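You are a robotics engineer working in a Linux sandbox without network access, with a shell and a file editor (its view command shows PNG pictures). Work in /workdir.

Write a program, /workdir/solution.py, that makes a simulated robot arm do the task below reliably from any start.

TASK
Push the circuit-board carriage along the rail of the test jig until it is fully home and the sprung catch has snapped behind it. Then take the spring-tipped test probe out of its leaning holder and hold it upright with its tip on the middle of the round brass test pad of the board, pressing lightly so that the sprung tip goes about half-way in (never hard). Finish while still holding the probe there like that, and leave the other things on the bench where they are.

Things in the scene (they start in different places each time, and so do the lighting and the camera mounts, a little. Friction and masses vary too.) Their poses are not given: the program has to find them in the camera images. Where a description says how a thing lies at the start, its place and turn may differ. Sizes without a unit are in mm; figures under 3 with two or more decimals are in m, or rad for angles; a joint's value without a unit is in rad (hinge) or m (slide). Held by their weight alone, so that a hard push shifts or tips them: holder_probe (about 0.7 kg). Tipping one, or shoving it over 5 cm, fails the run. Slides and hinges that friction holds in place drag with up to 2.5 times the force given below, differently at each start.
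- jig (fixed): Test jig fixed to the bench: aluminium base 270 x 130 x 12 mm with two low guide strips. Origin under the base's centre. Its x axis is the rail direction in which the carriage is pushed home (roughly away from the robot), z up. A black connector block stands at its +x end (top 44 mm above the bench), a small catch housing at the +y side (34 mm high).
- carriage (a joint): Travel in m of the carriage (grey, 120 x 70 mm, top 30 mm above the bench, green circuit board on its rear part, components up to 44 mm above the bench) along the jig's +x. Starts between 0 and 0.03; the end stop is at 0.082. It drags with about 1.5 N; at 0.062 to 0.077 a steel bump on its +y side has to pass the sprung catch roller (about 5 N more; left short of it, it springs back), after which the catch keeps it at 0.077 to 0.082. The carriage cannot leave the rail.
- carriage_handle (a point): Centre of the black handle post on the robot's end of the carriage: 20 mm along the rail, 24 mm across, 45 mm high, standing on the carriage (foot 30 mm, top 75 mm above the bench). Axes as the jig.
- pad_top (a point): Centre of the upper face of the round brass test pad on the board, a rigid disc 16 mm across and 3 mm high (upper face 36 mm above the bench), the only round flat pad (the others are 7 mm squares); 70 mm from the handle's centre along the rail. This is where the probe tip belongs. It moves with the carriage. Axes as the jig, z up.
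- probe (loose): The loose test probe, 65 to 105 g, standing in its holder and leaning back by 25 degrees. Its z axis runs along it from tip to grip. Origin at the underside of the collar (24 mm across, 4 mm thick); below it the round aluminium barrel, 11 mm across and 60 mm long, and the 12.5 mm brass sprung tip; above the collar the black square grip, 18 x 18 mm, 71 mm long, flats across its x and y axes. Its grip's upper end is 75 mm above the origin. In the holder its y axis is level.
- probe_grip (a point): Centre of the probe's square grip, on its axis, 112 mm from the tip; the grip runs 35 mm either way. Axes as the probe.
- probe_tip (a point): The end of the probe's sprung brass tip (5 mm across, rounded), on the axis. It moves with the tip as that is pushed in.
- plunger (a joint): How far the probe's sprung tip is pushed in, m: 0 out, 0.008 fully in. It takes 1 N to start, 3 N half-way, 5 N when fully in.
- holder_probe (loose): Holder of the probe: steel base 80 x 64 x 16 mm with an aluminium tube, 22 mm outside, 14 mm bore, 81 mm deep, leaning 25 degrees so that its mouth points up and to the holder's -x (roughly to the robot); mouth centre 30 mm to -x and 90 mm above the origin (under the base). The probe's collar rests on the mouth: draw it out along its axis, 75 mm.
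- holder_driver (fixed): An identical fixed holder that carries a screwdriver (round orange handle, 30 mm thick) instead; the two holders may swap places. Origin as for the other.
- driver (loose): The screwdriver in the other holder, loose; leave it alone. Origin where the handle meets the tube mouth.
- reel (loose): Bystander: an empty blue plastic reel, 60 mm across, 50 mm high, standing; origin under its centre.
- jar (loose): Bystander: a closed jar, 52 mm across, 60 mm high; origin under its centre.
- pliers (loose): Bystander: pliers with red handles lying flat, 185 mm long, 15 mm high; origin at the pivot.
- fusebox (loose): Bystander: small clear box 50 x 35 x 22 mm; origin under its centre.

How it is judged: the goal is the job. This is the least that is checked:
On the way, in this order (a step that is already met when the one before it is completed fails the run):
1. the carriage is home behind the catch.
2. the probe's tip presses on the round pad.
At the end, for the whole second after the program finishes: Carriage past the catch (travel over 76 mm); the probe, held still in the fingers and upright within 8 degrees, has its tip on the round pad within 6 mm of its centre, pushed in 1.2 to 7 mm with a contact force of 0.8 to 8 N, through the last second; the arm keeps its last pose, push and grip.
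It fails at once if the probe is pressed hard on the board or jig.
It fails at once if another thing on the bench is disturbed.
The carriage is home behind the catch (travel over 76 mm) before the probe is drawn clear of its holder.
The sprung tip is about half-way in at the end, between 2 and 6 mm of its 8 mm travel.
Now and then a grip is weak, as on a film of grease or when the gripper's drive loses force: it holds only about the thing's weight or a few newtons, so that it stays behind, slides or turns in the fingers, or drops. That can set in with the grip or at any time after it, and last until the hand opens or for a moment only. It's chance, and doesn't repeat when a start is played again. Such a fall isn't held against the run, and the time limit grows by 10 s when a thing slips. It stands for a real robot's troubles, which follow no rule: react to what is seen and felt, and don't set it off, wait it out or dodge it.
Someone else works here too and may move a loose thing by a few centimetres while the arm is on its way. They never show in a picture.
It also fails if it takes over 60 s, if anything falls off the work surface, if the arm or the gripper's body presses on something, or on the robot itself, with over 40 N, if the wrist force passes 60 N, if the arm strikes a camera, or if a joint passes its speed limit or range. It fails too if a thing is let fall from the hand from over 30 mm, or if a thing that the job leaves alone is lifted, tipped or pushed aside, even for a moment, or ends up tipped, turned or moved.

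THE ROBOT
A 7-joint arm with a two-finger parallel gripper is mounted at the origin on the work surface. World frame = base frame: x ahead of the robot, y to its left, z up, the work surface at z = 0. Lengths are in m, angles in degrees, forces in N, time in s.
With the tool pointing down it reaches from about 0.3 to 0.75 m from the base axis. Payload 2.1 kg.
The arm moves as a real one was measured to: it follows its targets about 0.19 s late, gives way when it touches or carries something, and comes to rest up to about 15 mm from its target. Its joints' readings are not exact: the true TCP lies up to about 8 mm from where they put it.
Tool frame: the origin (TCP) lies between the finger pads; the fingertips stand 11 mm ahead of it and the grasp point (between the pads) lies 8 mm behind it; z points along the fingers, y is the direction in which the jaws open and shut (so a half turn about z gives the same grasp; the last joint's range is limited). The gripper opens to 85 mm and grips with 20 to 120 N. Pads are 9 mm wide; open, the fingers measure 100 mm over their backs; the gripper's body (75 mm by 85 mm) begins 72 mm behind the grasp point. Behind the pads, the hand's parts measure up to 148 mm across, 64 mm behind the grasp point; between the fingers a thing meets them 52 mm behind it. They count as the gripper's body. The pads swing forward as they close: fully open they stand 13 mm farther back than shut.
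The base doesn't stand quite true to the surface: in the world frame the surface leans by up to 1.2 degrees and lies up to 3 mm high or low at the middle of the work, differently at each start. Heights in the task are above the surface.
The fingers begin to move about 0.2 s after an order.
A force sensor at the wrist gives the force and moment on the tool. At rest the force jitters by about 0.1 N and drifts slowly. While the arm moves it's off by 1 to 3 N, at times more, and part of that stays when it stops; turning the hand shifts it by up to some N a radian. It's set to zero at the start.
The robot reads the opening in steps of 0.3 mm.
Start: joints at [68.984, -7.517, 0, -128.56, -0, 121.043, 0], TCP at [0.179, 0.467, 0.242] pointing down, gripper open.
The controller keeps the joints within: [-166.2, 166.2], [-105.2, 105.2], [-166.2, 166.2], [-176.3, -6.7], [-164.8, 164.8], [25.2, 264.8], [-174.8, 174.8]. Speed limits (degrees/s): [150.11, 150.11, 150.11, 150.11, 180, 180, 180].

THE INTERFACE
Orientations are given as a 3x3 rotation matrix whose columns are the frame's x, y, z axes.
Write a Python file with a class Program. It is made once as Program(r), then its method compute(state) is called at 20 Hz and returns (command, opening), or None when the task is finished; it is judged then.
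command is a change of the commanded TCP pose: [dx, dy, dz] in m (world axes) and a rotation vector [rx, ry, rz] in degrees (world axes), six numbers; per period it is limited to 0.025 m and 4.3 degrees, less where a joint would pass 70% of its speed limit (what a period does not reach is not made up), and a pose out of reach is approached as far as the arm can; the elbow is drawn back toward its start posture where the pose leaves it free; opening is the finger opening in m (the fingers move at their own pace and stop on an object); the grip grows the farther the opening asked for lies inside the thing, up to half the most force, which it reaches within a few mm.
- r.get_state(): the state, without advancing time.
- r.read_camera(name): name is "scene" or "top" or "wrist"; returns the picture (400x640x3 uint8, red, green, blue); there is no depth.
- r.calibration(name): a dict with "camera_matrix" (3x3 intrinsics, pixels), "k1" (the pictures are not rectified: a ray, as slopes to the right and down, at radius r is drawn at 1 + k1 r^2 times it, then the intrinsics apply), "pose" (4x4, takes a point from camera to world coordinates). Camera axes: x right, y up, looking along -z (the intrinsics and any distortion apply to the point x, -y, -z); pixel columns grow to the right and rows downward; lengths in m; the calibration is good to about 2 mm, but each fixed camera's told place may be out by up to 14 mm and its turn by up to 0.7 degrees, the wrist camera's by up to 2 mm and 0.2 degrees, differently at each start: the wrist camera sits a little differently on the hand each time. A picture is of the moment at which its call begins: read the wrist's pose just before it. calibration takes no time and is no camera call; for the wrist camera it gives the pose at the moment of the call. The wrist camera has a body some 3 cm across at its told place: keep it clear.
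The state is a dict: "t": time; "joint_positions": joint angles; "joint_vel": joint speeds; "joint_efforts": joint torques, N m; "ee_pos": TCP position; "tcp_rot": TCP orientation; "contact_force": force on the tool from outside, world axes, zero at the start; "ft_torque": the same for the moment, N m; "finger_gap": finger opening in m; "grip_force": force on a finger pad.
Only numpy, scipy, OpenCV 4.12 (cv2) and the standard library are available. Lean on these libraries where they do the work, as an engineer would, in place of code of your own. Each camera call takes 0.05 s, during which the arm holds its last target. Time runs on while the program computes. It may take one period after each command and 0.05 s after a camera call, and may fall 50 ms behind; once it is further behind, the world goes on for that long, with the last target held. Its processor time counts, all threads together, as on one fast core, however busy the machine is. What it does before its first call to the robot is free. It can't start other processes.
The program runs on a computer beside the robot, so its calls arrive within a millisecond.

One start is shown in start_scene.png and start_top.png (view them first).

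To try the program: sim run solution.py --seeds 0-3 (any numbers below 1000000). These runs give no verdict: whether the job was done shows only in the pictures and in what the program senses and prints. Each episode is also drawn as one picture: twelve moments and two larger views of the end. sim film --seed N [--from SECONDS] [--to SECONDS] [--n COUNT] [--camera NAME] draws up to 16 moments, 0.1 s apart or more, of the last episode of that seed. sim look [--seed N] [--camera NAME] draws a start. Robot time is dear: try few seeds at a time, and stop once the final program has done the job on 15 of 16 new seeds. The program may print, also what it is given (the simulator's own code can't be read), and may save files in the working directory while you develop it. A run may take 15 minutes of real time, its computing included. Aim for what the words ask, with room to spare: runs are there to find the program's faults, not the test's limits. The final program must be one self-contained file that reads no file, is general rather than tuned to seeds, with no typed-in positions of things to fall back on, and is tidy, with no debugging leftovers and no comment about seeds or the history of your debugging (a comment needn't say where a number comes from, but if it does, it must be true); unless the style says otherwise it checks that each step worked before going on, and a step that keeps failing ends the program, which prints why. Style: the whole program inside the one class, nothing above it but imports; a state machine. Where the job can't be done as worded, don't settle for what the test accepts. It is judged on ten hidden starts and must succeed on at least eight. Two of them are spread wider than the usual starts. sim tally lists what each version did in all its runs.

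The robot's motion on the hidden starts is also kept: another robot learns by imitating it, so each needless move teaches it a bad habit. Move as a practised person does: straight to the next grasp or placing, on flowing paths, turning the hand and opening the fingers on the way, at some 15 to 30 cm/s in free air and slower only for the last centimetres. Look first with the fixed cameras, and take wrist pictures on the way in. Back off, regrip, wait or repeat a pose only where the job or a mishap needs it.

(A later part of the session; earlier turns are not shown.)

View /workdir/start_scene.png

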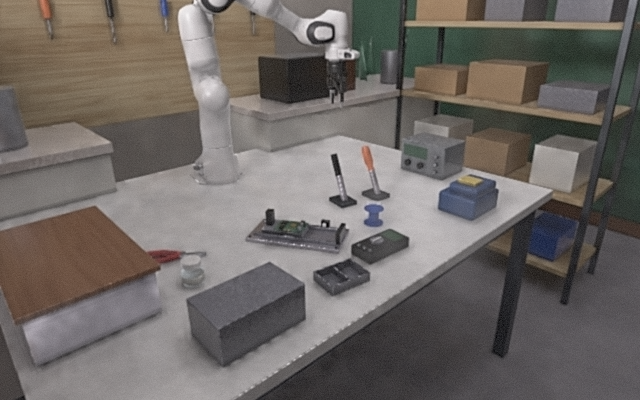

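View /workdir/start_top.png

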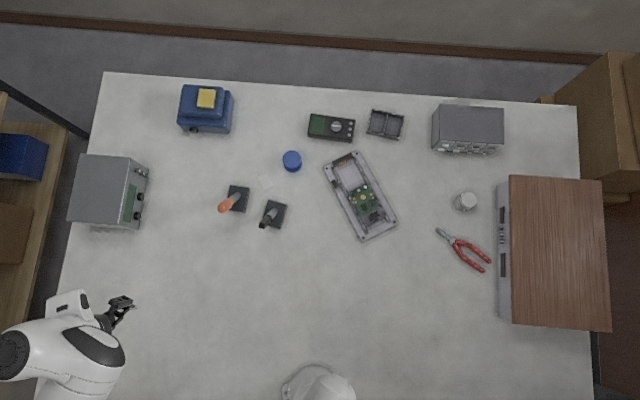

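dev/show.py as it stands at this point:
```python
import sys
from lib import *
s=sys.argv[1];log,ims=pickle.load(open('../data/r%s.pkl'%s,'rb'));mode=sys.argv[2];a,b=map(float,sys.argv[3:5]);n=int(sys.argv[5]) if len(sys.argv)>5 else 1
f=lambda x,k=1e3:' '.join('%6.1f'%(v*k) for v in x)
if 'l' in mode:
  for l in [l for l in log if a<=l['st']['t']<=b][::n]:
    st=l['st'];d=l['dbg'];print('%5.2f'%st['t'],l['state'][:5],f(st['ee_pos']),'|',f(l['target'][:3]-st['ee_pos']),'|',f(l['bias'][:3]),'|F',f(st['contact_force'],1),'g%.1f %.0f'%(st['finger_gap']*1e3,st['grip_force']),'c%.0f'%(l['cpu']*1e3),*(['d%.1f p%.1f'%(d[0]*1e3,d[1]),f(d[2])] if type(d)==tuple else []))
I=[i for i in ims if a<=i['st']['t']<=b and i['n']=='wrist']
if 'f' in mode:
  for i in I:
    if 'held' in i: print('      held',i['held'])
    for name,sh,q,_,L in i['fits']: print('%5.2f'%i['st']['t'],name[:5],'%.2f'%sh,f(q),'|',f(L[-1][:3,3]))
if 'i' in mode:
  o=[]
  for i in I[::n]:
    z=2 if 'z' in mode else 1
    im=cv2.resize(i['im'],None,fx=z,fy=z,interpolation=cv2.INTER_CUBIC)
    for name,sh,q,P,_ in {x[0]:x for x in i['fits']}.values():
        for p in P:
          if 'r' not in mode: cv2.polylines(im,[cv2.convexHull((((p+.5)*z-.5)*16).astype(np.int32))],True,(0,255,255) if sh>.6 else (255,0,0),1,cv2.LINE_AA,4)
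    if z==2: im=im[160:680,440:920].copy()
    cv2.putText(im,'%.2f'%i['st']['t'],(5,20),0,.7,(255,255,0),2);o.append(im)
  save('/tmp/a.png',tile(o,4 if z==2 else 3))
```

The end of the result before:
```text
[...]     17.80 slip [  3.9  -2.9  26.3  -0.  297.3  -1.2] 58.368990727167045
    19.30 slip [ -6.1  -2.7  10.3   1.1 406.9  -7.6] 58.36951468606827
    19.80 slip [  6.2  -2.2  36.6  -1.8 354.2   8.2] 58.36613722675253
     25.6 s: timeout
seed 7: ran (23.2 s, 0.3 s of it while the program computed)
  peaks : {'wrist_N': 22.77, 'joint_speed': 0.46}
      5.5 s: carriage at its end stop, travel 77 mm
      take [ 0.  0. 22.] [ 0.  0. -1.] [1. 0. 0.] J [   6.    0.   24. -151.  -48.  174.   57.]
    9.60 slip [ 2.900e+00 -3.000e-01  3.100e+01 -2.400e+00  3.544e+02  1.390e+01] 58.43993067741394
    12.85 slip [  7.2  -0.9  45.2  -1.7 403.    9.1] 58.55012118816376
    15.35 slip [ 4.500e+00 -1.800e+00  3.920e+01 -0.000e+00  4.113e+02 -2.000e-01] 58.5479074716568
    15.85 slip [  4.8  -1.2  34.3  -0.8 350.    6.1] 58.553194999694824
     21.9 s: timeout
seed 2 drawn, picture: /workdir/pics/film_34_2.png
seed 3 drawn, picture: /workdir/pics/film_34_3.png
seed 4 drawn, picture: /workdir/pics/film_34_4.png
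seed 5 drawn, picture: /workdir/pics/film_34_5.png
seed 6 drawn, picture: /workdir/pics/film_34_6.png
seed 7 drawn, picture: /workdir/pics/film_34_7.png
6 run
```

```bash
cd /workdir/dev; python3 show.py 3 l 4.2 6.3 1;python3 show.py 6 l 4.4 5.5 1;  python3 show.py 7 f 8 13.5; python3 show.py 7 izr 9.3 14 2
```

View /tmp/a.png

```text
 4.20 push_  393.1 -266.7   85.3 |   32.1    3.9  -26.2 |    1.7   -3.3   -2.8 |F    2.0    1.3   -1.1 g0.0 0 c0
 4.25 push_  396.4 -269.6   81.6 |   33.2    7.2  -22.4 |    2.3   -3.0   -3.1 |F    0.4   -0.3   -0.4 g0.0 0 c3
 4.30 push_  399.5 -273.3   78.0 |   34.3   11.3  -18.7 |    2.9   -2.4   -3.6 |F    0.2   -0.7   -0.0 g0.0 0 c2
 4.35 push_  403.2 -275.6   74.6 |   34.7   13.8  -15.1 |    3.6   -1.7   -4.2 |F   -0.8   -2.0   -1.1 g0.0 0 c2
 4.40 push_  407.5 -275.8   71.6 |   34.2   14.4  -12.0 |    4.4   -0.8   -4.8 |F   -0.0   -1.1   -0.4 g0.0 0 c2
 4.45 push_  412.2 -274.7   69.4 |   33.3   13.7   -9.8 |    5.4    0.2   -5.6 |F   -1.1   -0.9   -0.1 g0.0 0 c0
 4.50 push_  417.7 -272.7   68.3 |   31.5   12.0   -8.5 |    6.3    1.0   -6.3 |F   -0.6   -0.3   -0.7 g0.0 0 c0
 4.55 push_  423.5 -270.1   67.7 |   29.4    9.6   -7.8 |    7.2    1.8   -7.1 |F   -0.1    0.7    0.0 g0.0 0 c0
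 4.60 push_  429.4 -267.2   67.2 |   27.2    7.0   -7.2 |    7.9    2.3   -7.8 |F    0.0    0.3    0.1 g0.0 0 c1
 4.65 push_  435.1 -264.3   66.8 |   25.3    4.4   -6.6 |    8.4    2.5   -8.5 |F    0.3    0.3    0.1 g0.0 0 c3
 4.70 push_  439.3 -263.1   66.3 |   24.9    3.6   -6.1 |    8.9    2.7   -9.1 |F   -4.0   -0.6    5.2 g0.0 3 c0
 4.75 push_  442.7 -263.0   66.0 |   25.4    3.8   -5.6 |    9.5    2.9   -9.7 |F   -3.6    0.3    3.4 g-0.0 2 c2
 4.80 push_  445.7 -262.9   65.6 |   26.3    4.0   -5.1 |   10.1    3.2  -10.3 |F   -4.2    0.6    2.4 g-0.0 2 c0
 4.85 push_  448.7 -262.8   65.1 |   27.3    4.2   -4.5 |   10.8    3.4  -10.8 |F   -4.6    1.3    2.4 g-0.0 2 c0
 4.90 push_  451.9 -262.7   64.7 |   28.1    4.4   -4.0 |   11.5    3.7  -11.2 |F   -5.1    1.0    3.1 g-0.0 2 c0
 4.95 push_  455.4 -262.5   64.3 |   28.5    4.6   -3.5 |   12.3    3.9  -11.6 |F   -5.7    0.6    3.3 g-0.0 2 c1
 5.00 push_  459.3 -262.3   64.1 |   28.3    4.7   -3.1 |   13.0    4.2  -11.9 |F   -4.6   -0.1    3.2 g-0.0 2 c1
 5.05 push_  463.6 -262.0   64.0 |   27.7    4.7   -2.9 |   13.7    4.5  -12.3 |F   -4.3   -0.5    3.2 g-0.0 2 c0
 5.10 push_  468.1 -261.7   63.9 |   26.5    4.6   -2.7 |   14.4    4.8  -12.6 |F   -4.7   -1.2    3.6 g-0.0 2 c0
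 5.15 push_  472.8 -261.4   64.0 |   24.7    4.6   -2.7 |   15.0    5.1  -12.9 |F   -4.2   -0.5    3.9 g-0.0 2 c2
 5.20 push_  477.4 -261.1   64.0 |   22.8    4.4   -2.7 |   15.5    5.4  -13.2 |F   -4.7   -1.1    3.4 g-0.0 2 c0
 5.25 push_  481.9 -260.7   64.1 |   20.7    4.3   -2.6 |   16.0    5.7  -13.5 |F   -3.8   -2.3    4.0 g-0.0 2 c2
 5.30 push_  486.2 -260.4   64.1 |   18.7    4.2   -2.6 |   16.4    6.0  -13.8 |F   -3.6   -1.5    3.2 g-0.0 2 c0
 5.35 push_  490.2 -260.1   64.1 |   16.9    4.1   -2.6 |   16.8    6.3  -14.2 |F   -3.2   -1.5    3.7 g-0.0 2 c0
 5.40 push_  493.8 -259.8   64.0 |   15.4    3.9   -2.4 |   17.1    6.6  -14.5 |F   -3.7   -1.6    3.8 g-0.0 2 c0
 5.45 push_  496.2 -259.8   63.6 |   15.0    4.0   -1.9 |   17.5    7.0  -14.7 |F   -9.1   -0.4    9.7 g-0.0 5 c2
 5.50 push_  497.0 -259.7   63.0 |   16.1    4.2   -1.2 |   18.2    7.4  -14.9 |F  -10.4   -0.6    9.0 g-0.0 5 c0
 5.55 push_  497.6 -259.7   62.5 |   17.3    4.3   -0.7 |   19.0    7.9  -15.1 |F  -10.0   -0.6    8.9 g-0.0 5 c0
 5.60 push_  498.6 -259.7   62.4 |   18.1    4.4   -0.6 |   20.1    8.3  -15.2 |F  -10.2   -0.6    9.0 g-0.0 5 c0
 5.65 push_  500.2 -259.5   62.5 |   18.3    4.3   -0.6 |   21.2    8.8  -15.3 |F   -8.6   -1.4    6.8 g-0.0 4 c0
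 5.70 push_  502.6 -259.3   62.6 |   17.6    4.2   -0.6 |   22.2    9.2  -15.4 |F   -7.2   -1.6    4.3 g-0.0 3 c1
 5.75 push_  506.0 -258.9   62.6 |   15.9    4.0   -0.6 |   23.1    9.7  -15.5 |F   -2.9   -2.6    1.3 g-0.0 1 c0
 5.80 push_  510.5 -257.9   62.6 |   13.0    3.1   -0.5 |   23.6   10.0  -15.6 |F   -4.4   -4.2    1.0 g0.0 2 c0
 5.85 push_  514.7 -257.2   62.3 |   -0.3   -0.0    0.8 |    0.0    0.0    0.0 |F  -29.9   -3.4   30.2 g0.0 17 c3
 5.90 push_  514.4 -257.8   61.1 |   -0.7    0.5    4.5 |    0.0    0.1    0.2 |F  -15.5    0.8   13.0 g-0.0 7 c1
 5.95 push_  514.3 -257.9   60.6 |   -1.8    0.5    9.2 |    0.1    0.2    0.4 |F   -9.8   -0.3    8.6 g-0.0 5 c1
 6.00 push_  514.1 -257.7   61.0 |   -3.4    0.3   14.7 |    0.2    0.2    0.6 |F   -2.3   -1.6   -2.5 g-0.0 1 c2
 6.05 push_  513.9 -256.7   62.4 |   -5.4   -0.8   20.8 |    0.3    0.2    0.7 |F   -0.8   -1.4   -1.3 g0.0 0 c1
 6.10 push_  513.6 -254.9   65.4 |   -7.9   -2.6   27.0 |    0.3   -0.1    0.7 |F    0.2   -1.0   -1.0 g0.0 0 c2
 6.15 push_  513.2 -252.8   69.8 |  -10.7   -4.8   33.5 |    0.2   -0.5    0.6 |F   -0.2   -0.7   -1.3 g0.0 0 c0
 6.20 push_  512.4 -251.1   75.2 |  -12.9   -6.6   38.2 |    0.2   -0.8    0.6 |F   -0.3   -1.1   -0.9 g0.0 0 c2
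 6.25 push_  510.9 -249.8   81.7 |  -13.9   -8.0   40.1 |    0.1   -1.1    0.6 |F   -0.5    0.8   -0.9 g0.0 0 c0
 6.30 push_  508.8 -248.9   89.7 |  -13.8   -9.1   38.8 |    0.0   -1.4    0.6 |F   -0.6    0.5   -1.2 g0.0 0 c0
 4.40 push_  490.6 -159.8   67.3 |   21.4   -9.7    1.3 |    3.4   -6.9   -5.5 |F   -2.6    2.7    2.7 g-0.0 2 c2
 4.45 push_  493.0 -160.7   66.3 |   22.7   -8.9    2.4 |    3.6   -7.6   -5.3 |F   -3.0    3.2    2.5 g-0.0 2 c2
 4.50 push_  495.3 -161.6   65.8 |   23.6   -8.3    2.8 |    4.0   -8.2   -5.0 |F   -3.2    2.1    1.7 g-0.0 2 c0
 4.55 push_  497.7 -162.3   65.7 |   24.0   -7.8    2.9 |    4.5   -8.8   -4.8 |F   -4.1    3.1    1.1 g-0.0 2 c1
 4.60 push_  500.3 -162.6   65.8 |   23.9   -7.7    2.8 |    5.1   -9.4   -4.5 |F   -3.8    2.4    0.3 g-0.0 2 c0
 4.65 push_  503.2 -162.9   65.8 |   23.4   -7.5    2.8 |    5.9  -10.1   -4.2 |F   -3.9    3.0    0.2 g-0.0 2 c1
 4.70 push_  506.3 -163.2   65.9 |   22.6   -7.3    2.8 |    6.8  -10.8   -3.9 |F   -3.8    3.0    0.3 g-0.0 2 c2
 4.75 push_  509.6 -163.5   65.9 |   21.4   -7.2    2.8 |    7.7  -11.5   -3.6 |F   -3.5    3.0    0.1 g-0.0 2 c2
 4.80 push_  513.0 -163.9   65.9 |   20.0   -7.0    2.8 |    8.7  -12.2   -3.3 |F   -2.8    3.5    0.1 g-0.0 2 c1
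 4.85 push_  516.5 -164.2   65.9 |   18.5   -6.8    2.8 |    9.5  -12.9   -3.0 |F   -3.2    3.9   -0.4 g-0.0 2 c0
 4.90 push_  520.0 -164.5   65.9 |   16.9   -6.6    2.8 |   10.3  -13.7   -2.6 |F   -3.3    4.5   -0.9 g-0.0 2 c1
 4.95 push_  522.5 -164.7   65.8 |   16.2   -6.5    2.8 |   11.0  -14.4   -2.3 |F   -9.2    5.0    5.8 g-0.0 5 c0
 5.00 push_  524.0 -164.9   65.9 |   16.5   -6.4    2.8 |   11.8  -15.1   -1.9 |F   -8.7    4.9    4.3 g-0.0 5 c2
 5.05 push_  525.2 -165.0   65.9 |   17.0   -6.4    2.7 |   12.8  -15.9   -1.6 |F   -8.3    4.4    2.2 g-0.0 4 c1
 5.10 push_  526.6 -165.2   66.0 |   17.3   -6.4    2.7 |   13.8  -16.6   -1.2 |F   -6.5    4.3    0.7 g-0.0 4 c1
 5.15 push_  528.7 -165.4   66.0 |   16.8   -6.3    2.6 |   14.9  -17.4   -0.9 |F   -4.7    4.7   -1.5 g-0.0 2 c0
 5.20 push_  531.8 -166.0   66.2 |   15.4   -5.8    2.5 |   15.7  -18.1   -0.5 |F   -3.3    2.2   -1.8 g0.0 1 c2
 5.25 push_  536.3 -167.7   67.0 |   12.5   -4.2    1.7 |   16.2  -18.6   -0.3 |F   -4.0    3.6   -2.7 g0.0 2 c0
 5.30 push_  539.8 -168.8   67.2 |   -0.2    0.0    0.9 |    0.0    0.0    0.0 |F  -31.3    7.4   28.0 g0.0 18 c2
 5.35 push_  539.4 -169.0   67.3 |   -0.5    0.2    3.3 |    0.1    0.0   -0.0 |F   -9.3    5.9    1.4 g-0.0 5 c1
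 5.40 push_  539.4 -168.8   67.1 |   -1.6    0.1    7.7 |    0.1    0.0    0.0 |F  -12.2    5.2    9.4 g-0.0 6 c1
 5.45 push_  539.3 -168.6   67.2 |   -3.0   -0.0   13.6 |    0.2   -0.0    0.0 |F   -7.8    2.0    4.6 g-0.0 4 c0
 5.50 push_  539.2 -168.5   67.2 |   -4.9   -0.0   21.2 |    0.3   -0.1    0.1 |F   -3.3    0.1    1.1 g-0.0 2 c1
 8.15 holde 1.00  469.3  305.6    3.9  335.2    5.9    8.7  -16.2  -11.2 |  441.7  295.2   94.1
 8.40 holde 0.98  468.3  305.4    4.7  334.1    7.4    7.5  -19.4   -7.4 |  440.8  295.1   94.9
 8.65 holde 0.98  467.5  304.8    5.3  333.4    9.0    6.2  -21.6   -4.6 |  440.1  294.7   95.5
 8.90 holde 0.94  466.9  304.3    5.7  333.0    9.6    5.2  -22.4   -3.3 |  439.6  294.4   96.0
      held (np.True_, (np.float32(0.123319484), np.float32(0.45630315), array([0.002 , 0.    , 0.028 , 0.    , 0.3665, 0.    ])), array([ 0.0029, -0.0003,  0.031 , -0.0024,  0.3544,  0.0139]))
 9.55 probe 0.81    2.9   -0.3   31.0   -2.4  354.4   13.9 |   13.3   -0.8   51.1
      held (False, (np.float32(0.47378403), np.float32(0.44876233), array([ 0.004 , -0.0003,  0.032 ,  0.    ,  0.3544,  0.    ])), array([ 0.0032, -0.0004,  0.0318, -0.0034,  0.352 ,  0.0189]))
 9.80 probe 0.85    3.2   -0.4   31.8   -3.4  352.0   18.9 |   13.5   -1.0   51.9
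      held (False, (np.float32(0.47351614), np.float32(0.491684), array([ 0.004 , -0.0004,  0.038 ,  0.    ,  0.4043,  0.    ])), array([ 0.0034, -0.0004,  0.0323, -0.0038,  0.3503,  0.0204]))
10.05 probe 0.88    3.4   -0.4   32.3   -3.8  350.3   20.4 |   13.7   -1.0   52.5
      held (False, (np.float32(0.45014322), np.float32(0.4810942), array([ 0.006 , -0.0004,  0.042 ,  0.    ,  0.4026,  0.    ])), array([ 0.0034, -0.0004,  0.0323, -0.0041,  0.3498,  0.022 ]))
10.30 probe 0.88    3.4   -0.4   32.3   -4.1  349.8   22.0 |   13.7   -1.1   52.5
      held (False, (np.float32(0.4479379), np.float32(0.48692408), array([ 0.006 , -0.0004,  0.04  ,  0.    ,  0.2975,  0.    ])), array([ 0.0035, -0.0004,  0.0324, -0.0044,  0.3496,  0.0233]))
10.55 probe 0.88    3.5   -0.4   32.4   -4.4  349.6   23.3 |   13.7   -1.2   52.5
      held (False, (np.float32(0.45378563), np.float32(0.4777548), array([ 0.004 , -0.0004,  0.038 ,  0.    ,  0.4019,  0.    ])), array([ 0.0036, -0.0005,  0.0326, -0.0047,  0.349 ,  0.0241]))
10.80 probe 0.88    3.6   -0.5   32.6   -4.7  349.0   24.1 |   13.8   -1.3   52.7
      held (False, (np.float32(0.46976826), np.float32(0.4698445), array([ 0.006 , -0.0005,  0.042 ,  0.    ,  0.4013,  0.    ])), array([ 0.0036, -0.0005,  0.0326, -0.0047,  0.349 ,  0.0241]))
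      held (False, (np.float32(0.4742234), np.float32(0.47641152), array([ 0.006 , -0.0005,  0.042 ,  0.    ,  0.4013,  0.    ])), array([ 0.0036, -0.0005,  0.0326, -0.0047,  0.349 ,  0.0241]))
      held (False, (np.float32(0.47795513), np.float32(0.48145455), array([ 0.006 , -0.0005,  0.04  ,  0.    ,  0.2966,  0.    ])), array([ 0.0036, -0.0005,  0.0326, -0.0047,  0.349 ,  0.0241]))
11.55 jig_s 0.81  573.8 -147.4    4.7 -338.8  -22.7    8.4   79.6 |  630.0 -167.2    6.0
      held (False, (np.float32(0.43470868), np.float32(0.43785158), array([ 0.006 , -0.0005,  0.042 ,  0.    ,  0.4013,  0.    ])), array([ 0.0036, -0.0005,  0.0326, -0.0047,  0.349 ,  0.0241]))
11.80 jig_s 0.76  573.1 -147.6    3.5 -339.5  -20.0   18.2   80.3 |  630.0 -167.7    4.7
      held (False, (np.float32(0.46537167), np.float32(0.47280434), array([ 0.006 , -0.0005,  0.042 ,  0.    ,  0.4013,  0.    ])), array([ 0.0036, -0.0005,  0.0326, -0.0047,  0.349 ,  0.0241]))
12.05 jig_s 0.65  572.1 -148.1    3.6 -339.8  -19.0   17.5   80.5 |  629.1 -168.2    4.7
      held (False, (np.float32(0.46225947), np.float32(0.47594994), array([ 0.006 , -0.0005,  0.04  ,  0.    ,  0.2966,  0.    ])), array([ 0.0036, -0.0005,  0.0326, -0.0047,  0.349 ,  0.0241]))
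12.30 jig_s 0.73  570.9 -148.3    3.6 -339.1  -19.2   17.1   80.5 |  627.9 -168.5    4.7
      held (False, (np.float32(0.45594555), np.float32(0.45910427), array([ 0.004 , -0.0005,  0.032 ,  0.    ,  0.349 ,  0.    ])), array([ 0.0036, -0.0005,  0.0326, -0.0047,  0.349 ,  0.0241]))
12.55 jig_s 0.71  569.8 -148.9    3.7 -338.9  -18.7   17.6   80.5 |  626.9 -169.0    4.8
      held (np.True_, (np.float32(0.40218472), np.float32(0.48456755), array([ 0.006 , -0.0005,  0.046 ,  0.    ,  0.4537,  0.    ])), array([ 0.0072, -0.0009,  0.0452, -0.0017,  0.403 ,  0.0091]))
12.80 probe 0.75    7.2   -0.9   45.2   -1.7  403.0    9.1 |   19.0   -1.2   64.8
12.80 jig_s 0.70  568.8 -149.4    3.8 -338.8  -19.6   18.0   80.6 |  625.9 -169.5    5.0
      held (False, (np.float32(0.30396694), np.float32(0.34822893), array([-0.004 , -0.0009,  0.018 ,  0.    ,  0.4553,  0.    ])), array([ 0.0072, -0.0009,  0.0452, -0.0017,  0.403 ,  0.0091]))
13.05 probe 0.69    7.7   -1.1   46.2   -2.1  400.7   11.1 |   19.4   -1.5   65.8
13.05 jig_s 0.69  568.1 -149.9    3.7 -340.0  -18.7   17.4   80.6 |  625.2 -170.1    4.8
      held (np.False_, (np.float32(0.28284657), np.float32(0.34357664), array([-0.002 , -0.0009,  0.008 ,  0.    ,  0.5077,  0.    ])), array([ 0.0072, -0.0009,  0.0452, -0.0017,  0.403 ,  0.0091]))
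13.30 probe 0.50   -4.7   -0.7    6.3    0.9  485.6   -5.4 |    9.3   -0.5   24.9
13.30 probe 0.68    7.6   -1.1   46.0   -2.1  401.1   11.2 |   19.3   -1.5   65.6
13.30 jig_s 0.73  567.6 -150.3    3.5 -340.8  -18.2   17.1   80.6 |  624.7 -170.5    4.6
```

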